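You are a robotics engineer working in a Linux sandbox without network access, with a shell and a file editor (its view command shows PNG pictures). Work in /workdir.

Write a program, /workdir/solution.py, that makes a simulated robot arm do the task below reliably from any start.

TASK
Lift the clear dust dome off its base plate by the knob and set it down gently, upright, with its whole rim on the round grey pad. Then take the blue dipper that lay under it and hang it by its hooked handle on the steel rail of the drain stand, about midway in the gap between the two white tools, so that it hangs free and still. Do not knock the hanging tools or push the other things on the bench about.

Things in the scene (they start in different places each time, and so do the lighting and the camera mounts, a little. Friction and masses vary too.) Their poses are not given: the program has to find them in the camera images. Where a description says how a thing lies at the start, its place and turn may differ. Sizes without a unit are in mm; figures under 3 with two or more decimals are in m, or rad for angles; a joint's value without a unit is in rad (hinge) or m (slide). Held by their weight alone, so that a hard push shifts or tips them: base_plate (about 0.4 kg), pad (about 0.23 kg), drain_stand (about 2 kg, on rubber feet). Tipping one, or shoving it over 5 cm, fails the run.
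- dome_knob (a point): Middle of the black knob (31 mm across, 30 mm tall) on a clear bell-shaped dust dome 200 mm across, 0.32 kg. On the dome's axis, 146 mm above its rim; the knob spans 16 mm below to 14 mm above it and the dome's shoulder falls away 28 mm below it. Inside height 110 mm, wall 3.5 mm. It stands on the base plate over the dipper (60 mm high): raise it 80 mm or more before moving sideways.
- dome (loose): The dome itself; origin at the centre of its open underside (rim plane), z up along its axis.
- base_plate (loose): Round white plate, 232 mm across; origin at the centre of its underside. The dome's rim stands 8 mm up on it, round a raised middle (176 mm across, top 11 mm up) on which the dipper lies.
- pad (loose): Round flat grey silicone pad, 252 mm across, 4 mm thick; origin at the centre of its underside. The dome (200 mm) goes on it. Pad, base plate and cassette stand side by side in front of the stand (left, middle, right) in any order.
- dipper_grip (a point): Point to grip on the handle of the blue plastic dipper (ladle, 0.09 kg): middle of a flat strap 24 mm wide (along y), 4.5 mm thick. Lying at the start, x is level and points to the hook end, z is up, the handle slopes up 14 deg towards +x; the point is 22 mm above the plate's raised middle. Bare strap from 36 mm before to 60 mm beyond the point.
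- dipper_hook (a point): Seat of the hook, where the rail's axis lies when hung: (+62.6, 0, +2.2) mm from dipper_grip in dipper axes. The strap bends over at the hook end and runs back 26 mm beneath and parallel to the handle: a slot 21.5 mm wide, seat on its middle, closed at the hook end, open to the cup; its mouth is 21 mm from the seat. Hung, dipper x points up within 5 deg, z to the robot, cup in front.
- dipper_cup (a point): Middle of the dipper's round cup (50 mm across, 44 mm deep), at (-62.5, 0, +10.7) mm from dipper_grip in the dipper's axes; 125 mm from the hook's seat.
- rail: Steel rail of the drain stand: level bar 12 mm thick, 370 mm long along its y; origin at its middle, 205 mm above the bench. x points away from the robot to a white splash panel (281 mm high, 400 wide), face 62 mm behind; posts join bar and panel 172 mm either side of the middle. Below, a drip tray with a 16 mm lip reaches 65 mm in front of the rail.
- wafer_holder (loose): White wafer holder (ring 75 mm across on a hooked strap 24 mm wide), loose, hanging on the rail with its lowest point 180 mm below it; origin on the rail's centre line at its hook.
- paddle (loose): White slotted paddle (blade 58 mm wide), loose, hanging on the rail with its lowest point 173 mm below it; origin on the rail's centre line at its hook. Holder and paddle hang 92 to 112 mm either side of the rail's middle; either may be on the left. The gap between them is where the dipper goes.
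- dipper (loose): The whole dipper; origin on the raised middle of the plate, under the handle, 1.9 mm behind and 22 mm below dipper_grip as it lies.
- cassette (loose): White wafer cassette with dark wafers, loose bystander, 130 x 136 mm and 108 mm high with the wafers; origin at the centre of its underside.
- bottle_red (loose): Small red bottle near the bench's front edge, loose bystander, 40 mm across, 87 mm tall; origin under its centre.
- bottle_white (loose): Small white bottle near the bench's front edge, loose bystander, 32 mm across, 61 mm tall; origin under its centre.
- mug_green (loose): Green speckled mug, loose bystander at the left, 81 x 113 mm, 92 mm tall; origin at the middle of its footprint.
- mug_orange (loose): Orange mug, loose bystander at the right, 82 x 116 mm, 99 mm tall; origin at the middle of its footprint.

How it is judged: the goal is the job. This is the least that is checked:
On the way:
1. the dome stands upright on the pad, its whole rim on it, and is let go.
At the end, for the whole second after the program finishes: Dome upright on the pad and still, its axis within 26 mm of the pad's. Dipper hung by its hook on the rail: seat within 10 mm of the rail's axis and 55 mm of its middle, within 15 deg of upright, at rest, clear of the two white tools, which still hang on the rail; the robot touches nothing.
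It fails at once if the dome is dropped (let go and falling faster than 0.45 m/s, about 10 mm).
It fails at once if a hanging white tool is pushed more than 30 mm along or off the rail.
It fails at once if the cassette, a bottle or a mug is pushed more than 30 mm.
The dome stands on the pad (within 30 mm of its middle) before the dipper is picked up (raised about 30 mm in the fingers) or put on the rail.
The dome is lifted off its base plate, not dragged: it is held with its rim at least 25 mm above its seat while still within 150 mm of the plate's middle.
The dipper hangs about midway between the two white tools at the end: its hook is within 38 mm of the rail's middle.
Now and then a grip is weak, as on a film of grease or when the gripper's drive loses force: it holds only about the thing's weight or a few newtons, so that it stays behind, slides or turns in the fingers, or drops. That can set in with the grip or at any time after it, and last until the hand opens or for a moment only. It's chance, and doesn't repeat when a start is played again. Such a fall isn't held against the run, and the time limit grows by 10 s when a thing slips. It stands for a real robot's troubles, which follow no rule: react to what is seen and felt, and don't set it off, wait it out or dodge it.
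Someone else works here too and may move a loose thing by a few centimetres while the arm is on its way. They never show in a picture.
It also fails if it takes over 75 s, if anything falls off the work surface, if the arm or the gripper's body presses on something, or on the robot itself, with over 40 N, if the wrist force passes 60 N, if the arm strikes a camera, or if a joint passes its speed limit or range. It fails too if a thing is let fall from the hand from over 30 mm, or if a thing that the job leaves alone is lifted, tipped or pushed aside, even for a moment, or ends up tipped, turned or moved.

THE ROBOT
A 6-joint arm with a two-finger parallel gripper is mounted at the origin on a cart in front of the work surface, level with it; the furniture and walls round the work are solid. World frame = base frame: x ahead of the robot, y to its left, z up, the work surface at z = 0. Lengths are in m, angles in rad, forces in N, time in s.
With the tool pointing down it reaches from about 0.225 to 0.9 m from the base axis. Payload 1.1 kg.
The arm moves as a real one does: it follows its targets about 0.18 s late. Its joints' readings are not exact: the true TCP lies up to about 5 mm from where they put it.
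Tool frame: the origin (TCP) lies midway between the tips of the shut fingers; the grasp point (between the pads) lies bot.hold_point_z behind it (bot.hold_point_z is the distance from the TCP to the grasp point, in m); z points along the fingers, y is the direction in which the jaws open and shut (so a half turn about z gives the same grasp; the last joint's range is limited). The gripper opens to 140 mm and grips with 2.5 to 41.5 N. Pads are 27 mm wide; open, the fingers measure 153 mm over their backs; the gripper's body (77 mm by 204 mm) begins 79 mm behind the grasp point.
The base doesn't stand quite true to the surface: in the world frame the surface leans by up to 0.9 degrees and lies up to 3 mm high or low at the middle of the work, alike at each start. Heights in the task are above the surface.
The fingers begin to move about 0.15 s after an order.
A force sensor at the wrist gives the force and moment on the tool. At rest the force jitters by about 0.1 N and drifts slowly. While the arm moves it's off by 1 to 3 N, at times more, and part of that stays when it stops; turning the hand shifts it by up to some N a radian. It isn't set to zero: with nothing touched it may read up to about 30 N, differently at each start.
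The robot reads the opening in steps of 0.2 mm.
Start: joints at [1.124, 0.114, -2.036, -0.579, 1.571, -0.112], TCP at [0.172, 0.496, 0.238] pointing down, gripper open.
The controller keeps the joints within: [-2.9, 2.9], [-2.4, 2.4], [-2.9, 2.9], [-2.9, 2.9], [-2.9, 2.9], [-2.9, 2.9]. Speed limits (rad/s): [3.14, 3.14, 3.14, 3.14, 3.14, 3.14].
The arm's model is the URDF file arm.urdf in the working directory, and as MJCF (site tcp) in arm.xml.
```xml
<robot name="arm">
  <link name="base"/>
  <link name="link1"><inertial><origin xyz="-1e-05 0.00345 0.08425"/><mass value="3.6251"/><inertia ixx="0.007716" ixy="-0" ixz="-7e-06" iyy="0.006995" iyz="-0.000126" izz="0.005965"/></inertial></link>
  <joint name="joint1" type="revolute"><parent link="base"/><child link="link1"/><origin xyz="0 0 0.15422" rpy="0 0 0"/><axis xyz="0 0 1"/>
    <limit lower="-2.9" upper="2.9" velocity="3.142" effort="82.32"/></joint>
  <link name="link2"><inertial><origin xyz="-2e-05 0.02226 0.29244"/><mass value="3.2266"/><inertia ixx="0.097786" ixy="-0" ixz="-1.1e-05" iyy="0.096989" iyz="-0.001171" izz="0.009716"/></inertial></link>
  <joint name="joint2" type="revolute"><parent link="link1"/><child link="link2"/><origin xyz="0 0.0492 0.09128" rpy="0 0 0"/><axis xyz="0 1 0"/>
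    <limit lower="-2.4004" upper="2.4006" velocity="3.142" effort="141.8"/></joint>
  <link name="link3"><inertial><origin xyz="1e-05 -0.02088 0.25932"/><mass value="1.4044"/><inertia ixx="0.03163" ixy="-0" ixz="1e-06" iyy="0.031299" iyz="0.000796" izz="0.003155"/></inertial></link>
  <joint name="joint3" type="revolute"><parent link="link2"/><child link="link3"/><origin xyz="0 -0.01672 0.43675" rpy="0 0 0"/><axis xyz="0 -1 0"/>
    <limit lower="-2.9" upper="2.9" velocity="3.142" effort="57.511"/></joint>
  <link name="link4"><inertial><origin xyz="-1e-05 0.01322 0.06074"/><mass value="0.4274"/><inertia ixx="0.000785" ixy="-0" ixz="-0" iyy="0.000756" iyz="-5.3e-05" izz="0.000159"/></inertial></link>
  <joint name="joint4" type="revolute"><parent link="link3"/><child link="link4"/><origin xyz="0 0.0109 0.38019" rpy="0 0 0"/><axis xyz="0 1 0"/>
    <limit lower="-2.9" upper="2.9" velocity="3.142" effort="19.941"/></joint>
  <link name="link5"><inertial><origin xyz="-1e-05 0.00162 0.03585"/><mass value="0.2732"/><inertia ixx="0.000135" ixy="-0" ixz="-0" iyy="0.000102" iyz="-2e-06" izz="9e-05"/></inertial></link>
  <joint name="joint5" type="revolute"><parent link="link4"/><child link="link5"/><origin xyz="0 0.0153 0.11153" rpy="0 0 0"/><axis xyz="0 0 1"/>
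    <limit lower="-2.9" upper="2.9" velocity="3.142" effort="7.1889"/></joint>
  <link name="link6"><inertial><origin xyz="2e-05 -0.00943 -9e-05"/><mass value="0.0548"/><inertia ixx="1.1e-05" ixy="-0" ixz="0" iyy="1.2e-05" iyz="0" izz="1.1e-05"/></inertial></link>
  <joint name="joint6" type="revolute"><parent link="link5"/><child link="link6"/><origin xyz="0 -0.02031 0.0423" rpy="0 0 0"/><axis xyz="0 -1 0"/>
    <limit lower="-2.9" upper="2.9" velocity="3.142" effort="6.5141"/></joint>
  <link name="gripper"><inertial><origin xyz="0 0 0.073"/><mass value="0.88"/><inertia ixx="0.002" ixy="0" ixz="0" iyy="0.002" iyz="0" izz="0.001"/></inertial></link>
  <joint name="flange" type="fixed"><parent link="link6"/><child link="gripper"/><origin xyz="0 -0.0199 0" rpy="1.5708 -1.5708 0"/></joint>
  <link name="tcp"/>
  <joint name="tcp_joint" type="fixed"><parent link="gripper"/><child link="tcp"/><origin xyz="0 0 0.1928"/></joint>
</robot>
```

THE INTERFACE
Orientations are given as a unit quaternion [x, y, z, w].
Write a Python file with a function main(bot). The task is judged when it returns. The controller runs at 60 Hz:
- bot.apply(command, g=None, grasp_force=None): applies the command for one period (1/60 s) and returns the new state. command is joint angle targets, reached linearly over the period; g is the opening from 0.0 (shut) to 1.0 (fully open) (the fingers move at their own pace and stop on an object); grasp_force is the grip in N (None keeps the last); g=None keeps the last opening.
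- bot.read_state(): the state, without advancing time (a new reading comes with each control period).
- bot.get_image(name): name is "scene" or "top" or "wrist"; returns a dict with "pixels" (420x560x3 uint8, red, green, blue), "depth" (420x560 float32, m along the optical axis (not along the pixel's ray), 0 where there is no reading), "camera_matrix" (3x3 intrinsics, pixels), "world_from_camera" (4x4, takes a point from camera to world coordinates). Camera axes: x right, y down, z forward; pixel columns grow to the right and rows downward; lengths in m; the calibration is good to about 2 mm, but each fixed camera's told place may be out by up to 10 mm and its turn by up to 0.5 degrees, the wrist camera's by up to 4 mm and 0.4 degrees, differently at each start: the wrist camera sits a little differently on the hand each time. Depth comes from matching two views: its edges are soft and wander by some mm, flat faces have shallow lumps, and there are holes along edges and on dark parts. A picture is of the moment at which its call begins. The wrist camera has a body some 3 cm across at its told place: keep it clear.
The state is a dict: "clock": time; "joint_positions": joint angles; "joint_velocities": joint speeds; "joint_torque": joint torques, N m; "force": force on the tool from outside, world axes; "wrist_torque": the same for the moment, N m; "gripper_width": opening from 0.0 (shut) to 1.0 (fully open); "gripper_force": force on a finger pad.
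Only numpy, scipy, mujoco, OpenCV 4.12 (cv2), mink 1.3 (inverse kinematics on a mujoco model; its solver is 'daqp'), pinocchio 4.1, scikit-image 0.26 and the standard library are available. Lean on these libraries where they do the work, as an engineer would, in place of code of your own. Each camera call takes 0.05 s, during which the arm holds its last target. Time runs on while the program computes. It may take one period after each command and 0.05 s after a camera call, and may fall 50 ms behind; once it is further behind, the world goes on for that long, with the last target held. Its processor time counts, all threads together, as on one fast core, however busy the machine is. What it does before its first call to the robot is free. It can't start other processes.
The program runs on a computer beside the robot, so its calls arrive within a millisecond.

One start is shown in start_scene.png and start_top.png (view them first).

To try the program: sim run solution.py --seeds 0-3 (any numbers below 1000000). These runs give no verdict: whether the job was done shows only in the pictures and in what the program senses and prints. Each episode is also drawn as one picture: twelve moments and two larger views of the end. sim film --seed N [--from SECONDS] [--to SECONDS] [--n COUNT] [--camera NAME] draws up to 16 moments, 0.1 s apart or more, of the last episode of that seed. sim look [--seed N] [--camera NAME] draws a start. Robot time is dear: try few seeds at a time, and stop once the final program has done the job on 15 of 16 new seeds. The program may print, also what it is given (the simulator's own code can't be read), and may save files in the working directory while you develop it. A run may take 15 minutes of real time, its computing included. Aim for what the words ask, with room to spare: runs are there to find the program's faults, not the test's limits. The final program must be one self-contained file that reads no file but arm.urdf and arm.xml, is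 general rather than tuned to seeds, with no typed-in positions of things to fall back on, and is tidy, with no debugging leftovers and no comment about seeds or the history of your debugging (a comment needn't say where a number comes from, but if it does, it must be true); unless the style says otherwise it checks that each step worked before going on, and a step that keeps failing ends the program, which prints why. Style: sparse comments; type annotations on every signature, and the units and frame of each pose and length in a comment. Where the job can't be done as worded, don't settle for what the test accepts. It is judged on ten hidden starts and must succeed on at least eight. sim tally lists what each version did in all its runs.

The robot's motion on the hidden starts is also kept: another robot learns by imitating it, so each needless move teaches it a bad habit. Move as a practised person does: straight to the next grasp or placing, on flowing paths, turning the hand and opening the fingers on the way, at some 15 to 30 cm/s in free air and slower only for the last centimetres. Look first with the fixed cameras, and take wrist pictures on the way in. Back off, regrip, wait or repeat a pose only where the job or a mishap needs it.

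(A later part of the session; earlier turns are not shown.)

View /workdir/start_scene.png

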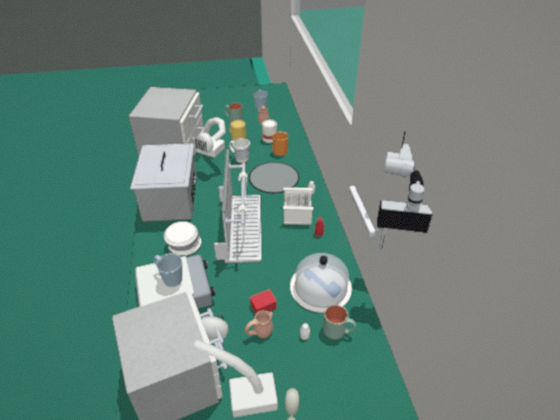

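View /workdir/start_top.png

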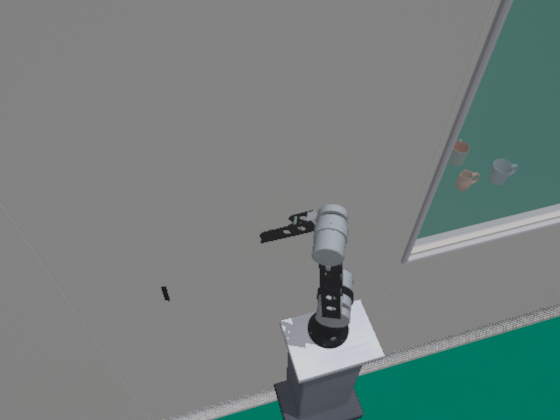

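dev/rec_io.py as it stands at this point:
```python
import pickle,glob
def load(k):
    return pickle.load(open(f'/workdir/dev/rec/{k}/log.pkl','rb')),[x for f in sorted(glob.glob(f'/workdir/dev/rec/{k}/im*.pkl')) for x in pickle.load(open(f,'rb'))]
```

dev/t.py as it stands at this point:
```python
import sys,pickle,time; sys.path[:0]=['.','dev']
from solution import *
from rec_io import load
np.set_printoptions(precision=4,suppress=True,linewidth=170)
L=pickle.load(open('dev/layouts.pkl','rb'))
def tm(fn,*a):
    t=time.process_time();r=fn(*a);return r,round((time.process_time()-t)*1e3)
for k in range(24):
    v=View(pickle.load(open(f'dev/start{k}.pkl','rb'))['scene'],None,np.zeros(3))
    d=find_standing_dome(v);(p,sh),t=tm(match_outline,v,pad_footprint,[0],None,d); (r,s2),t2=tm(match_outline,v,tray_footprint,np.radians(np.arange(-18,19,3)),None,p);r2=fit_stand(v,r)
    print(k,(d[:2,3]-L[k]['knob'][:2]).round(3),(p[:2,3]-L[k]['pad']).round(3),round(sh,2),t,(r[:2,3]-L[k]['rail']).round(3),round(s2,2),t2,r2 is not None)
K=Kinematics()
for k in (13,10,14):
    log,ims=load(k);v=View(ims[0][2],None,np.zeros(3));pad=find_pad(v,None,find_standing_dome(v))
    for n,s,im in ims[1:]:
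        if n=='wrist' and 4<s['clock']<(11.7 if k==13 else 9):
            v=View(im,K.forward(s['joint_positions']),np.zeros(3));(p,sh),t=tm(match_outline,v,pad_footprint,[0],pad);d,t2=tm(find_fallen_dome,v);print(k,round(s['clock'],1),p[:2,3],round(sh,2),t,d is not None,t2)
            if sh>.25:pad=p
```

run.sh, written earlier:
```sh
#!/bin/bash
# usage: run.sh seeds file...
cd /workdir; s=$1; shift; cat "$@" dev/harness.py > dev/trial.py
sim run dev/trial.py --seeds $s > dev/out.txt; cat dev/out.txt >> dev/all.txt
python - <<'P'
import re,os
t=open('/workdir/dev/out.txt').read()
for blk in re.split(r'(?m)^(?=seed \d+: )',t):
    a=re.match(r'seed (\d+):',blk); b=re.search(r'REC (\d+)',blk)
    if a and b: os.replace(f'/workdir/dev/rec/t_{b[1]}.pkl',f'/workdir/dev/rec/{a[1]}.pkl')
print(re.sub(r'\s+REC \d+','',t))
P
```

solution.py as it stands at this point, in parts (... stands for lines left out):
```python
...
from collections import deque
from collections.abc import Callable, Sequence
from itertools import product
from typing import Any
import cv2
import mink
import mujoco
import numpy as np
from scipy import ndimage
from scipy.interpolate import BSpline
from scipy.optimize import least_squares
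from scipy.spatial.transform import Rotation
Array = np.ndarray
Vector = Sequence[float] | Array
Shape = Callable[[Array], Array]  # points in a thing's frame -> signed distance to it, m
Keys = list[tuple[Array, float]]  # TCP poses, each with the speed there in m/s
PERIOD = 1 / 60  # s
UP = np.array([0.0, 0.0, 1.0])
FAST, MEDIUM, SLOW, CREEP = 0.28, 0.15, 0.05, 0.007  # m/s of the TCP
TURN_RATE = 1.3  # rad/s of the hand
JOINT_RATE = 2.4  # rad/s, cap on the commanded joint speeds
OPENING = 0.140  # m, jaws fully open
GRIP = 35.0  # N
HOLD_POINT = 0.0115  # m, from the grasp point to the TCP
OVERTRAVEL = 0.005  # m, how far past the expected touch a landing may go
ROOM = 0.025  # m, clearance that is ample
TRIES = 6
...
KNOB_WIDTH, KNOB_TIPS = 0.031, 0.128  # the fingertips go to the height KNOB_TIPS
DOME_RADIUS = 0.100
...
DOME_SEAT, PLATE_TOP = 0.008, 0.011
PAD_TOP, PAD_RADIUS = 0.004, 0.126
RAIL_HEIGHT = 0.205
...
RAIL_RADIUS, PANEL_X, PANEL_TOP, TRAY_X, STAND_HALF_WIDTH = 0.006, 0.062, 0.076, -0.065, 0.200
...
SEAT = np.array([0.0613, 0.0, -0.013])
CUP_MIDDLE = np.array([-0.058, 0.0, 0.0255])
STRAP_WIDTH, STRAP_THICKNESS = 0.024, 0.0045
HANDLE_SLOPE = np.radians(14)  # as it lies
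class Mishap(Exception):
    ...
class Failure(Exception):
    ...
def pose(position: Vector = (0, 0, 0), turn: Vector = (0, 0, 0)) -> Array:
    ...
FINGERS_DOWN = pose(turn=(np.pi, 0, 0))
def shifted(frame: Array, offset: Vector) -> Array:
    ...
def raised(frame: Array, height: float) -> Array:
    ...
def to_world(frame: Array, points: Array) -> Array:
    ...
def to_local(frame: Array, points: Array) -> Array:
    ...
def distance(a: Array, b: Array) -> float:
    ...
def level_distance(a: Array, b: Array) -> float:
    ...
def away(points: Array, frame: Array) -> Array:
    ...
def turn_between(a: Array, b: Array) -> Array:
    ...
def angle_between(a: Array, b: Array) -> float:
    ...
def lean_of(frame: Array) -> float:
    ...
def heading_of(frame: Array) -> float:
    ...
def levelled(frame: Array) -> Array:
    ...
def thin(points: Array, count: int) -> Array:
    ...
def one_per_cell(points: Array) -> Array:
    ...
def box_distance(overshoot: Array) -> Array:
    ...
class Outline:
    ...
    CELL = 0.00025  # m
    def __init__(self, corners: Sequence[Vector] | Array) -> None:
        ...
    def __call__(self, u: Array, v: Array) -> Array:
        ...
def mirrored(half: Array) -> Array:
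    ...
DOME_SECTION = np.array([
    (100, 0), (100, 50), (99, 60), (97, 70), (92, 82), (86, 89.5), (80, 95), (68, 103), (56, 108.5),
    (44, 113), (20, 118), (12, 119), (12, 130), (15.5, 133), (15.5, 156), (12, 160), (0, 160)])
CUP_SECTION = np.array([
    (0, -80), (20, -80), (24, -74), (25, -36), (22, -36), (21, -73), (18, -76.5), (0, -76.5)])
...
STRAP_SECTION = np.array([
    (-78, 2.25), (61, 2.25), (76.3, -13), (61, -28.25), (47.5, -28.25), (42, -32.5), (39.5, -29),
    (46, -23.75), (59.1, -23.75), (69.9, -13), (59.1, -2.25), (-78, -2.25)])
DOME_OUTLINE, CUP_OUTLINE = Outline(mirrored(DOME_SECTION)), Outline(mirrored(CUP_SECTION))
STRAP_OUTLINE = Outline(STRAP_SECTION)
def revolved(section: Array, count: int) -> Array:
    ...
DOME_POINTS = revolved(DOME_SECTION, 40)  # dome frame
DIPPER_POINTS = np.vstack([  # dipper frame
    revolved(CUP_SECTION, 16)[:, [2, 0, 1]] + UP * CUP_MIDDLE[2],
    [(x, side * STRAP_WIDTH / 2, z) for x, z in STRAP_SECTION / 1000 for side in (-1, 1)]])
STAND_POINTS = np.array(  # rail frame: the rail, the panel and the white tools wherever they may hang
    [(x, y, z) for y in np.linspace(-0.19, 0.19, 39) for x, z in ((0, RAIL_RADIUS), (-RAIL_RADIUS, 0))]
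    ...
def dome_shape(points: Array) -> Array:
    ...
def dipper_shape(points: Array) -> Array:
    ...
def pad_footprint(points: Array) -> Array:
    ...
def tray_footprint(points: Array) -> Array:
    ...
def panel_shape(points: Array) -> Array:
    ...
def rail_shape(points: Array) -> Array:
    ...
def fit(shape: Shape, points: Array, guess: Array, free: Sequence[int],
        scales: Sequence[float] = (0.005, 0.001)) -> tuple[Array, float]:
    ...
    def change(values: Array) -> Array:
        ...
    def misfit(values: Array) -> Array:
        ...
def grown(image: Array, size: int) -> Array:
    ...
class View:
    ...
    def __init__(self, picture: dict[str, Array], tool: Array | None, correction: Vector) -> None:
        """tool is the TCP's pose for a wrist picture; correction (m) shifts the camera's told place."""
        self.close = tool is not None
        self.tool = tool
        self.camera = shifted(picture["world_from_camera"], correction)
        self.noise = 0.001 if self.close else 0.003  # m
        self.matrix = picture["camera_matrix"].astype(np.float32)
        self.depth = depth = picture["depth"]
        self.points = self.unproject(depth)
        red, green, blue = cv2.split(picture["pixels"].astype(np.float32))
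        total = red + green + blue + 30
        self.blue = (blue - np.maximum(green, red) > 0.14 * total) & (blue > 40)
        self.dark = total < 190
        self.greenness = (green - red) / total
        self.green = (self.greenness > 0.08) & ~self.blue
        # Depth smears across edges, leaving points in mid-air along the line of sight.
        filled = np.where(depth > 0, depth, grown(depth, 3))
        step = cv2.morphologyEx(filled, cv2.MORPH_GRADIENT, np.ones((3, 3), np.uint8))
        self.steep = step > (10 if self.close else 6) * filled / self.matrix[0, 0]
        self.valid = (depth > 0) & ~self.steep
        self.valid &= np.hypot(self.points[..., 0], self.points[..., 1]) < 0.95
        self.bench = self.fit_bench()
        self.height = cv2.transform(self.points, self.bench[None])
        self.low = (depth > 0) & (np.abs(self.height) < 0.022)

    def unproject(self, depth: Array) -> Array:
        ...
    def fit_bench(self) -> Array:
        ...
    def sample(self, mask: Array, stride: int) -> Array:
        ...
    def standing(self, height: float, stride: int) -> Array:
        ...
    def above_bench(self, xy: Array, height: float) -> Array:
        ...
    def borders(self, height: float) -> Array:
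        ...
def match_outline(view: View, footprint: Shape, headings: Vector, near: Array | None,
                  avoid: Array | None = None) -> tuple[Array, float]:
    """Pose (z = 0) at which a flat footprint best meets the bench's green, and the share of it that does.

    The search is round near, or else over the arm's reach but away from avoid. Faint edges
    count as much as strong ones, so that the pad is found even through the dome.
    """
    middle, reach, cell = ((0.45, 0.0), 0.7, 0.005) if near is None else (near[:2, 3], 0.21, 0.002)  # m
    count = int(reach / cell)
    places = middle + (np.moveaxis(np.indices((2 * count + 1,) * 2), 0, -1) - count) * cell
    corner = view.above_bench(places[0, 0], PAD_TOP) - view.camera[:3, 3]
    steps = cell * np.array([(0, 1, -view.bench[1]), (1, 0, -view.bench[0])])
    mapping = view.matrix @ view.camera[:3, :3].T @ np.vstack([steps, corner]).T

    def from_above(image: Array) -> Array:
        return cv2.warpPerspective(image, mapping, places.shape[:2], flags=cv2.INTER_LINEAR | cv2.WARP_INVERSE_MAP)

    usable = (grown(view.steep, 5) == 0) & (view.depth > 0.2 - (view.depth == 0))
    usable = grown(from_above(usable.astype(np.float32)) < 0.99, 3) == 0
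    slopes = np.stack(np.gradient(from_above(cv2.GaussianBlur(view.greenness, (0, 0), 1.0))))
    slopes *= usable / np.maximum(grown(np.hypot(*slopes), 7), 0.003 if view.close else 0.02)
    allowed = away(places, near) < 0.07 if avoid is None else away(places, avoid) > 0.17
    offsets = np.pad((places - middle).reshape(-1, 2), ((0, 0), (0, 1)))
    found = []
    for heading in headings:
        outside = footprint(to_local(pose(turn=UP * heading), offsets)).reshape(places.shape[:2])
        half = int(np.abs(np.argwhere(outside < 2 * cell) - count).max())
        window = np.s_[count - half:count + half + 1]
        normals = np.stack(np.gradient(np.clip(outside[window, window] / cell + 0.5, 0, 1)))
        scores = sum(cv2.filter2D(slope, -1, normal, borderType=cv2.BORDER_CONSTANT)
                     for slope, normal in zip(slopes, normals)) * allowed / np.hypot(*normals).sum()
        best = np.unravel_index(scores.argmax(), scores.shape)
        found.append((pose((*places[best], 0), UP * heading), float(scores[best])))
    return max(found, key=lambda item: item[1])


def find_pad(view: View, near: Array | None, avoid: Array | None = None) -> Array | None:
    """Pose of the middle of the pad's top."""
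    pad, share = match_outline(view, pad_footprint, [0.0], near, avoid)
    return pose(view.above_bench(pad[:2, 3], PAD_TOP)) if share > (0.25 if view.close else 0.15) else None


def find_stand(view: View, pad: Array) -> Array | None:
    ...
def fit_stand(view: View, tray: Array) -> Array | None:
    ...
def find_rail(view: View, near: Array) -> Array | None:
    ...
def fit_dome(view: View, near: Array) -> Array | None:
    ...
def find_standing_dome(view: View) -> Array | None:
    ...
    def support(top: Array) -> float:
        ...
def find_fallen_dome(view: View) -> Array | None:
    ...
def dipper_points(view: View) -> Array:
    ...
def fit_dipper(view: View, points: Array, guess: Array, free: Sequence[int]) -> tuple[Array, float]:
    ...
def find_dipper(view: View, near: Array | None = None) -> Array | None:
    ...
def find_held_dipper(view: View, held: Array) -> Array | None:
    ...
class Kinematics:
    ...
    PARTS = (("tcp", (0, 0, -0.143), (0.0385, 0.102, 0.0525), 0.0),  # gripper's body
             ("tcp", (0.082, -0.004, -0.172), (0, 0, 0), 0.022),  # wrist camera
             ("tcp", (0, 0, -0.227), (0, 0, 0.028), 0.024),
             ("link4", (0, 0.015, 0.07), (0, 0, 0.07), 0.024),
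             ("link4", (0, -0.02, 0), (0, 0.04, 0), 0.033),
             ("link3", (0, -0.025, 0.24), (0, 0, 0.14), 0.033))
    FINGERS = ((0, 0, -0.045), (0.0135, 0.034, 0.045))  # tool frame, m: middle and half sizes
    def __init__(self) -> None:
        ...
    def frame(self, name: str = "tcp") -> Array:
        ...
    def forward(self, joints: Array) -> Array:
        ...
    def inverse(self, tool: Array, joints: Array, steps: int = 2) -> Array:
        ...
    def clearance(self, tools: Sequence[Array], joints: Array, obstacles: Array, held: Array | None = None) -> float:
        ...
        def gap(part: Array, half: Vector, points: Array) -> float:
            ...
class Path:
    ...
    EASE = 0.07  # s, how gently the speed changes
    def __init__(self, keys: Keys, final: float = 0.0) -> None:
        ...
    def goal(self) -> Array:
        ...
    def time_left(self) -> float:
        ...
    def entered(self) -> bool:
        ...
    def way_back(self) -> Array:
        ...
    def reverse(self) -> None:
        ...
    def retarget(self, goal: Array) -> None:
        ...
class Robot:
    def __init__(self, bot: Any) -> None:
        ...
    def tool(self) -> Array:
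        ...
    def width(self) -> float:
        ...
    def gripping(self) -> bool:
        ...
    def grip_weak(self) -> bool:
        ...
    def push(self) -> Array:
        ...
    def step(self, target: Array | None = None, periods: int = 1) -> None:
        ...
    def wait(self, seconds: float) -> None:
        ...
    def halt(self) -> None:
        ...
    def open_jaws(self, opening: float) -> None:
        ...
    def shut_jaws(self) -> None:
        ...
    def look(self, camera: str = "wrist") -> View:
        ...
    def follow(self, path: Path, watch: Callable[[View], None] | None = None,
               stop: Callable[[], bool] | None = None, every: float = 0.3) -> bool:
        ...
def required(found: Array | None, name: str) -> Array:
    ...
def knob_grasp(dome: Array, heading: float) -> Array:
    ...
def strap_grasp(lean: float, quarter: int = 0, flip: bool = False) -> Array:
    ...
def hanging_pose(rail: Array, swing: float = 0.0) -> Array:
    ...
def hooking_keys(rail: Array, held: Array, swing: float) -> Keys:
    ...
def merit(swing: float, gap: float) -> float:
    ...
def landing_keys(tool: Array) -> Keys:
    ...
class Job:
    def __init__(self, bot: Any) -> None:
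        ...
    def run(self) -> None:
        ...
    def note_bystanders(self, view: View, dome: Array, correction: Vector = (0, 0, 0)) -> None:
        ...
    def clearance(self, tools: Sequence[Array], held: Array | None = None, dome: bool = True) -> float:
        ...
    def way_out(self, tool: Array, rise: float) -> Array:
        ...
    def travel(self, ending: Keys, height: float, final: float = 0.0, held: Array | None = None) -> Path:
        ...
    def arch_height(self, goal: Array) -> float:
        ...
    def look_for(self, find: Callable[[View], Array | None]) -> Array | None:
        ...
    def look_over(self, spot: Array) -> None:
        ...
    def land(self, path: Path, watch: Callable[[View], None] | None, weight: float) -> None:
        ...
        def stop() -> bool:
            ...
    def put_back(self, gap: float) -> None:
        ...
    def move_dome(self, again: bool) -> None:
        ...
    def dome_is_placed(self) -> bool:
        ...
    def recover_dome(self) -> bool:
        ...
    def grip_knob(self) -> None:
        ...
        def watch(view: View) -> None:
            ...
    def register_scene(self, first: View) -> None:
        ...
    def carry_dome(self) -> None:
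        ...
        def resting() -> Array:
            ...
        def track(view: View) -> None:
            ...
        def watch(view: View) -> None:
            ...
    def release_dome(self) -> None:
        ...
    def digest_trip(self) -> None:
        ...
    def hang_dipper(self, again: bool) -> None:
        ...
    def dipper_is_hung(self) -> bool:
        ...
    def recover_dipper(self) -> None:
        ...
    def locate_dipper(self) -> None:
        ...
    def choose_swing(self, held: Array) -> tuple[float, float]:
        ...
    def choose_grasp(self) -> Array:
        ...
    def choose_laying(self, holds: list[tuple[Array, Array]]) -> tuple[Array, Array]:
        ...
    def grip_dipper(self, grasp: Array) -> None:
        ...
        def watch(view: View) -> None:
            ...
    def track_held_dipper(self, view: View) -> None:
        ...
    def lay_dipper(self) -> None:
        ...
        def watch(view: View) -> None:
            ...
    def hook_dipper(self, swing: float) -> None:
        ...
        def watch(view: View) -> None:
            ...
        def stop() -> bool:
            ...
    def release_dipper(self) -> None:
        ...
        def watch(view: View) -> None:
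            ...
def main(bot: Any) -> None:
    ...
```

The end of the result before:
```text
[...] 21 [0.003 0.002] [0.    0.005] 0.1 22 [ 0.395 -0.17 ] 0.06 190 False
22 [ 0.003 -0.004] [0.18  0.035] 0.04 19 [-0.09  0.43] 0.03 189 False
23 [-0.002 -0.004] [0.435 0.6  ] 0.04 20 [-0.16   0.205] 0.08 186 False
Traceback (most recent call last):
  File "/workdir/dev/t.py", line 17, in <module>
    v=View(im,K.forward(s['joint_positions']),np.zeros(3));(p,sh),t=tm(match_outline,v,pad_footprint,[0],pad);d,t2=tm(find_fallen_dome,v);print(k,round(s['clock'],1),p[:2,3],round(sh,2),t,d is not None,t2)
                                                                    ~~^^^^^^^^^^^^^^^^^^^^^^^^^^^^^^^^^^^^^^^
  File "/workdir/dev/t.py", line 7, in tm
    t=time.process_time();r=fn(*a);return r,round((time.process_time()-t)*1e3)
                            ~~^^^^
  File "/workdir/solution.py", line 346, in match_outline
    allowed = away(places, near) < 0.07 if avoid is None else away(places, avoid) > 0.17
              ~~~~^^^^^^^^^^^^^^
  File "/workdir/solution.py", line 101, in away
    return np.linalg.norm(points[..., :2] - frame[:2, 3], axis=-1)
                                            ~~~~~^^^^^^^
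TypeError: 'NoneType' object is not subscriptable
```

```bash
cd /workdir; cat > dev/t2.py <<'E'
import sys,pickle,time; sys.path[:0]=['.','dev']
from solution import *
from rec_io import load
K=Kinematics();log,ims=load(13);o=[]
for im,tool in ((ims[0][2],None),(ims[24][2],K.forward(ims[24][1]['joint_positions']))):
    v=View(im,tool,np.zeros(3)); a=im['pixels'][...,::-1].copy(); a[v.steep]=(0,0,255);a[v.depth==0]=(255,0,0);o.append(cv2.resize(a,None,fx=1.6,fy=1.6,interpolation=0))
cv2.imwrite('dev/v.png',np.hstack(o))
E
python dev/t2.py
```

View /workdir/dev/v.png

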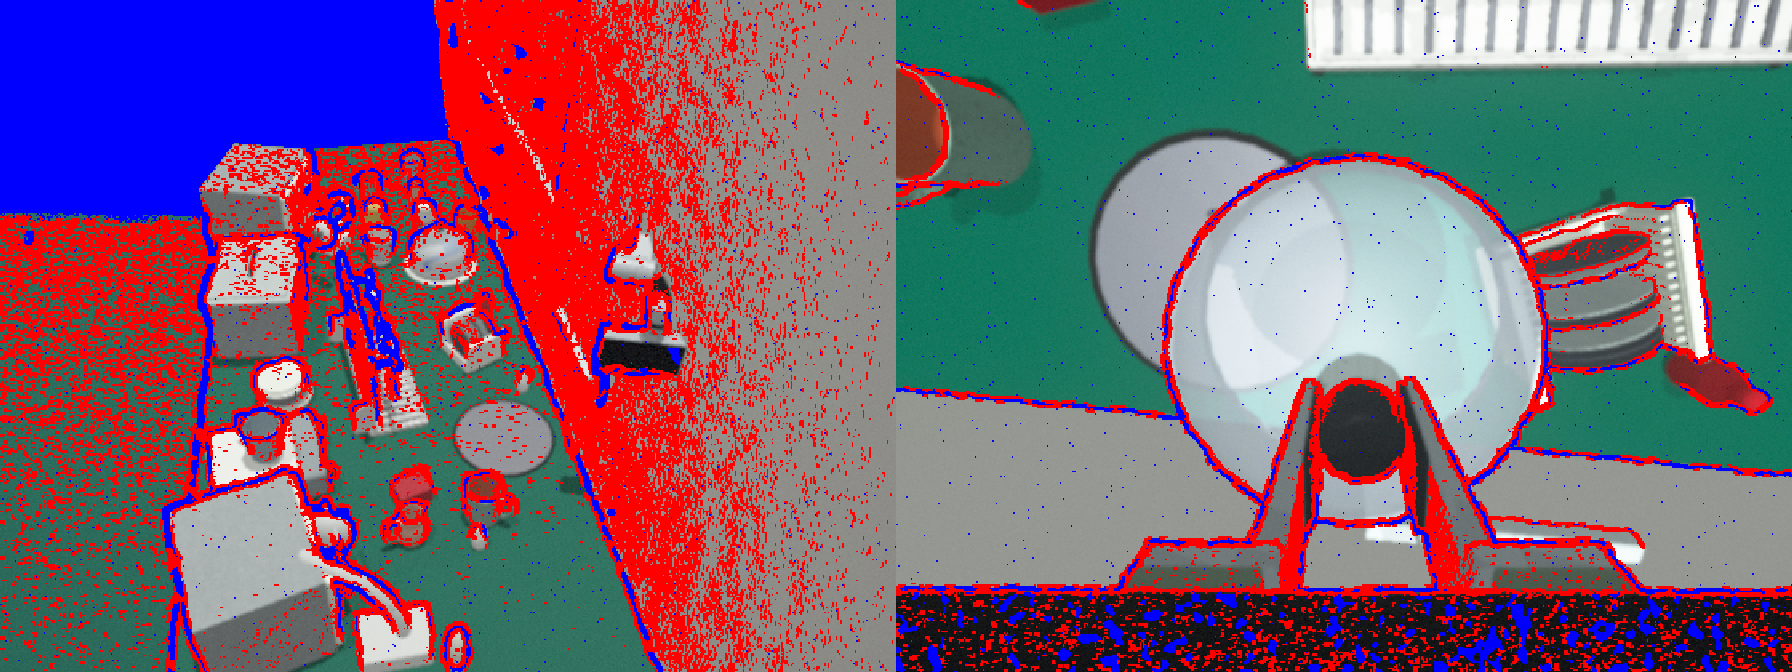

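```bash
cd /workdir; cat > dev/ed.py <<'E'
class Ed:
    def __init__(s): s.s=open('/workdir/solution.py').read()
    def rep(s,a,b,n=1):
        assert a in s.s,a
        s.s=s.s.replace(a,b) if n==0 else s.s.replace(a,b,n)
    def between(s,a,b,new):
        i=s.s.index(a);j=s.s.index(b,i);s.s=s.s[:i]+new+s.s[j:]
    def save(s): open('/workdir/solution.py','w').write(s.s)
E
python - <<'E'
import sys; sys.path.insert(0,'dev')
from ed import Ed
e=Ed()
e.rep('''        self.depth = depth = picture["depth"]
''','''        self.depth = depth = picture["depth"] if self.close else cv2.medianBlur(picture["depth"], 3)
''')
e.rep('''    usable = (grown(view.steep, 5) == 0) & (view.depth > 0.2 - (view.depth == 0))
    usable = grown(from_above(usable.astype(np.float32)) < 0.99, 3) == 0
''','''    # Leave out the hand and the outlines of things that stand above the bench.
    raised_parts = grown(view.steep, 5) + (view.depth < 0.19) * (view.depth > 0) if view.close else ~view.low
    usable = grown(from_above((raised_parts == 0).astype(np.float32)) < 0.9, 3) == 0
''')
e.rep("((0.45, 0.0), 0.7, 0.005)","((0.45, 0.0), 0.6, 0.006)")
e.between("    offsets = np.pad((places - middle)","        scores = sum(",'''    half = min(count, int(0.225 / cell))
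    window = np.s_[count - half:count + half + 1]
    offsets = np.pad((places[window, window] - middle).reshape(-1, 2), ((0, 0), (0, 1)))
    found = []
    for heading in headings:
        outside = footprint(to_local(pose(turn=UP * heading), offsets)).reshape(2 * half + 1, -1)
        normals = np.stack(np.gradient(np.clip(outside / cell + 0.5, 0, 1)))
''')
e.save()
E
export OMP_NUM_THREADS=1 OPENBLAS_NUM_THREADS=1; python dev/t.py
```

```text
0 [-0.   -0.01] [0.001 0.001] 0.71 7 [0.005 0.001] 0.39 60 True
1 [ 0.003 -0.005] [-0.001 -0.001] 0.54 6 [-0.003  0.005] 0.42 60 True
2 [-0.007 -0.006] [-0.005  0.003] 0.8 6 [0.005 0.001] 0.38 59 True
3 [ 0.006 -0.004] [0.001 0.001] 0.79 7 [ 0.007 -0.001] 0.36 57 True
4 [ 0.001 -0.004] [0.005 0.001] 0.63 6 [-0.001 -0.001] 0.41 58 True
5 [-0.004 -0.011] [0.003 0.005] 0.84 6 [-0.003  0.001] 0.33 61 True
6 [-0.002 -0.002] [0.001 0.001] 0.64 7 [0.007 0.013] 0.4 63 True
7 [-0.001 -0.006] [-0.001  0.005] 0.77 6 [0.001 0.003] 0.4 61 True
8 [-0.002  0.   ] [0.005 0.001] 0.7 7 [0.007 0.003] 0.41 63 True
9 [ 0.003 -0.004] [-0.005 -0.003] 0.68 7 [0.001 0.001] 0.39 60 True
10 [-0.002 -0.001] [-0.001 -0.001] 0.81 6 [0.007 0.005] 0.41 53 True
11 [-0.003 -0.001] [0.003 0.003] 0.81 7 [0.007 0.003] 0.4 61 True
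12 [-0.001 -0.003] [ 0.005 -0.005] 0.67 7 [0.005 0.001] 0.35 62 True
13 [-0.001 -0.008] [-0.007  0.005] 0.72 7 [ 0.001 -0.003] 0.36 62 True
14 [ 0.01  -0.004] [ 0.001 -0.003] 0.78 6 [-0.003  0.003] 0.4 62 True
15 [-0.003 -0.003] [-0.001 -0.001] 0.77 6 [0.007 0.001] 0.41 62 True
16 [ 0.004 -0.003] [0.001 0.003] 0.83 6 [0.005 0.009] 0.4 62 True
17 [ 0.002 -0.006] [0.001 0.007] 0.49 6 [0.005 0.005] 0.41 60 True
18 [-0.001 -0.008] [-0.001 -0.005] 0.73 6 [0.001 0.003] 0.4 61 True
19 [-0.005 -0.007] [-0.005  0.001] 0.86 6 [0.003 0.005] 0.42 59 True
20 [ 0.008 -0.003] [-0.001  0.001] 0.7 7 [-0.001  0.011] 0.4 60 True
21 [0.002 0.001] [0.001 0.005] 0.77 6 [0.001 0.001] 0.41 60 True
22 [ 0.003 -0.005] [-0.003  0.007] 0.62 7 [0.009 0.005] 0.41 59 True
23 [-0.002 -0.005] [-0.001 -0.003] 0.82 7 [0.001 0.003] 0.38 59 True
13 4.0 [0.198 0.12 ] 0.0 11 False 5
13 4.4 [0.198 0.12 ] 0.0 12 False 6
13 4.8 [0.198 0.12 ] 0.0 11 True 15
13 5.9 [0.198 0.12 ] 0.0 11 True 15
13 6.3 [0.198 0.12 ] 0.0 13 True 13
13 6.7 [0.198 0.12 ] 0.0 11 True 14
13 7.0 [0.198 0.12 ] 0.0 11 True 14
13 7.4 [0.364 0.276] 0.03 11 True 18
13 7.8 [0.41 0.33] 0.26 10 True 16
13 8.1 [0.41 0.33] 0.47 11 True 12
13 8.5 [0.41 0.33] 0.71 12 True 13
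13 8.9 [0.41  0.328] 0.76 11 True 12
13 9.2 [0.412 0.328] 0.68 11 True 13
13 9.6 [0.394 0.3  ] 0.36 11 True 13
13 10.0 [0.396 0.3  ] 0.34 12 True 12
13 10.3 [0.394 0.3  ] 0.31 11 True 14
13 10.7 [0.396 0.302] 0.39 11 True 12
13 11.1 [0.394 0.302] 0.44 11 True 13
13 11.7 [0.394 0.3  ] 0.39 11 True 36
10 4.1 [ 0.468 -0.042] 0.55 11 True 12
10 4.5 [ 0.468 -0.042] 0.45 10 True 13
10 4.8 [ 0.468 -0.042] 0.4 11 True 13
10 5.8 [ 0.468 -0.042] 0.39 11 True 13
10 6.2 [ 0.468 -0.042] 0.44 11 True 13
10 6.5 [ 0.468 -0.04 ] 0.5 11 True 13
10 6.9 [ 0.468 -0.042] 0.7 10 True 12
10 7.3 [ 0.468 -0.042] 0.56 11 True 13
10 7.7 [ 0.468 -0.042] 0.45 10 True 12
10 8.0 [ 0.468 -0.044] 0.43 11 True 13
10 8.4 [ 0.468 -0.044] 0.4 11 True 13
10 8.8 [ 0.468 -0.044] 0.41 11 True 14
14 4.1 [ 0.42  -0.308] 0.0 13 True 40
14 4.4 [ 0.444 -0.228] 0.01 10 True 41
14 4.8 [ 0.43  -0.238] 0.04 11 True 54
14 5.2 [ 0.444 -0.298] 0.31 11 True 14
14 5.5 [ 0.442 -0.298] 0.53 11 True 13
14 5.9 [ 0.442 -0.298] 0.77 11 True 12
14 6.3 [ 0.44  -0.296] 0.76 11 True 24
14 6.6 [ 0.44  -0.296] 0.59 11 True 38
14 7.0 [ 0.442 -0.296] 0.41 11 True 43
14 7.4 [ 0.442 -0.296] 0.38 11 True 14
14 7.7 [ 0.44  -0.296] 0.46 12 True 15
14 8.1 [ 0.44  -0.296] 0.45 11 True 14
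14 8.7 [ 0.44  -0.296] 0.44 11 False 32
```

```bash
cd /workdir; python - <<'E'
import sys; sys.path.insert(0,'dev')
from ed import Ed
e=Ed()
e.rep('''    return pose(view.above_bench(pad[:2, 3], PAD_TOP)) if share > (0.25 if view.close else 0.15) else None
''','''    if near is not None and level_distance(pad, near) < 0.003:
        pad = near
    return pose(view.above_bench(pad[:2, 3], PAD_TOP)) if share > 0.23 else None
''')
e.save()
E
dev/run.sh 10,13,14,4 solution.py
```

```text
seed 10: ran (22.16 s, 0.21 s of it while the program computed)
  peaks (forces smoothed over 0.04 s; joint_speed as a share of its limit): {'wrist_N': 8.48, 'joint_speed': 0.47}
  printed:
      landed 8.63 [-0.0002 -0.0003  0.0008]
      released 8.97 [-0.0001 -0.0002  0.0008] 0.009
      grasp 8.97 [44. 14.] 0.0185 -74 [ 0.422 -0.342  0.027] [0.699 0.024 0.203]
      path 0.0 -0.054 -0.054
      path 0.0 -0.0084 0.0185
      path 0.04 0.0236 0.0185
    Done: the dome stands on the pad and the dipper hangs on the rail.
seed 13: stopped at 16.85 s: the arm or the gripper's body pressed on something with over 40 N (arm forearm on window_5_c2) (16.85 s, 0.21 s of it while the program computed)
  peaks (forces smoothed over 0.04 s; joint_speed as a share of its limit): {'wrist_N': 20.63, 'joint_speed': 0.3}; upsets: ['pad was moved 32 mm at 9.5 s']
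  printed:
      landed 10.95 [ 0.0002 -0.0005  0.0022]
      released 11.28 [ 0.0002 -0.0005  0.0013] 0.007
      grasp 11.28 [54.  0.] 0.0137 40 [ 0.452 -0.414  0.031] [0.678 0.074 0.204]
      path 0.0 -0.0529 -0.0529
    At 12.3 s: the hand bumped into something.
      path 0.0 0.001 0.001
seed 14: ran (20.99 s, 0.09 s of it while the program computed)
  peaks (forces smoothed over 0.04 s; joint_speed as a share of its limit): {'wrist_N': 38.75, 'joint_speed': 0.42}
  printed:
      landed 8.07 [-0.0001 -0.0003  0.0024]
      released 8.41 [-0.0001 -0.0001  0.0015] 0.008
      grasp 8.41 [49.  0.] 0.0329 94 [0.526 0.254 0.029] [ 0.669 -0.117  0.202]
      path 0.0 -0.0539 -0.0527
      path 0.0 0.0332 0.0329
    At 16.4 s: the hand bumped into something.
      path 0.0 0.0517 0.0203
    At 17.3 s: the hand bumped into something.
      path 0.0 0.0411 0.0195
    At 17.9 s: the hand bumped into something.
      path 0.0 0.0407 0.0197
    At 18.5 s: the hand bumped into something.
      path 0.0 0.041 0.0201
    At 19.1 s: the hand bumped into something.
      path 0.0 0.0406 0.0198
    At 19.7 s: the hand bumped into something.
    Stopped: could not hang the dipper in 6 tries.
seed 4: ran (44.1 s, 0.43 s of it while the program computed)
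  peaks (forces smoothed over 0.04 s; joint_speed as a share of its limit): {'wrist_N': 12.72, 'joint_speed': 0.52}
  printed:
      landed 9.13 [ 0.0001 -0.0001  0.0014]
      released 9.47 [ 0.0002 -0.      0.001 ] 0.002
      grasp 9.47 [49. 14.] 0.0167 -68 [ 0.416 -0.334  0.026] [0.656 0.113 0.2  ]
      path 0.0 -0.054 -0.0537
      path 0.0 0.0193 0.0193
    At 15.9 s: the dipper is slipping.
      laying 16.15 [0.24 0.   0.97] [ 0.05 -0.   -1.  ] [ 0.29  0.02 -0.96]
      path 0.0 0.0329 0.0269
      found dipper 21.05 [ 0.427 -0.328  0.027] [0.24 0.   0.97] 0.11
      grasp 21.05 [64.  0.] 0.0171 6 [ 0.427 -0.328  0.027] [0.656 0.113 0.2  ]
      path 0.0 0.0649 0.0332
      path 0.0 0.0364 0.0171
    At 26.3 s: the dipper is slipping.
      path 0.0 0.0464 0.0215
    At 28.4 s: the dipper caught on the rail.
      laying 28.52 [0.24 0.   0.97] [-0.69 -0.   -0.73] [-0.49 -0.02 -0.87]
      path 0.0 0.0625 0.0262
      found dipper 34.52 [ 0.428 -0.329  0.028] [ 0.25 -0.01  0.97] 0.15
      grasp 34.52 [64.  0.] 0.0171 9 [ 0.428 -0.329  0.028] [0.661 0.11  0.201]
      path 0.0 0.0649 0.0383
      path 0.0 0.0385 0.0171
    Done: the dome stands on the pad and the dipper hangs on the rail.
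seed 4 drawn, picture: /workdir/pics/film_43_4.png
seed 10 drawn, picture: /workdir/pics/film_43_10.png
seed 13 drawn, picture: /workdir/pics/film_43_13.png
seed 14 drawn, picture: /workdir/pics/film_43_14.png
4 run
```

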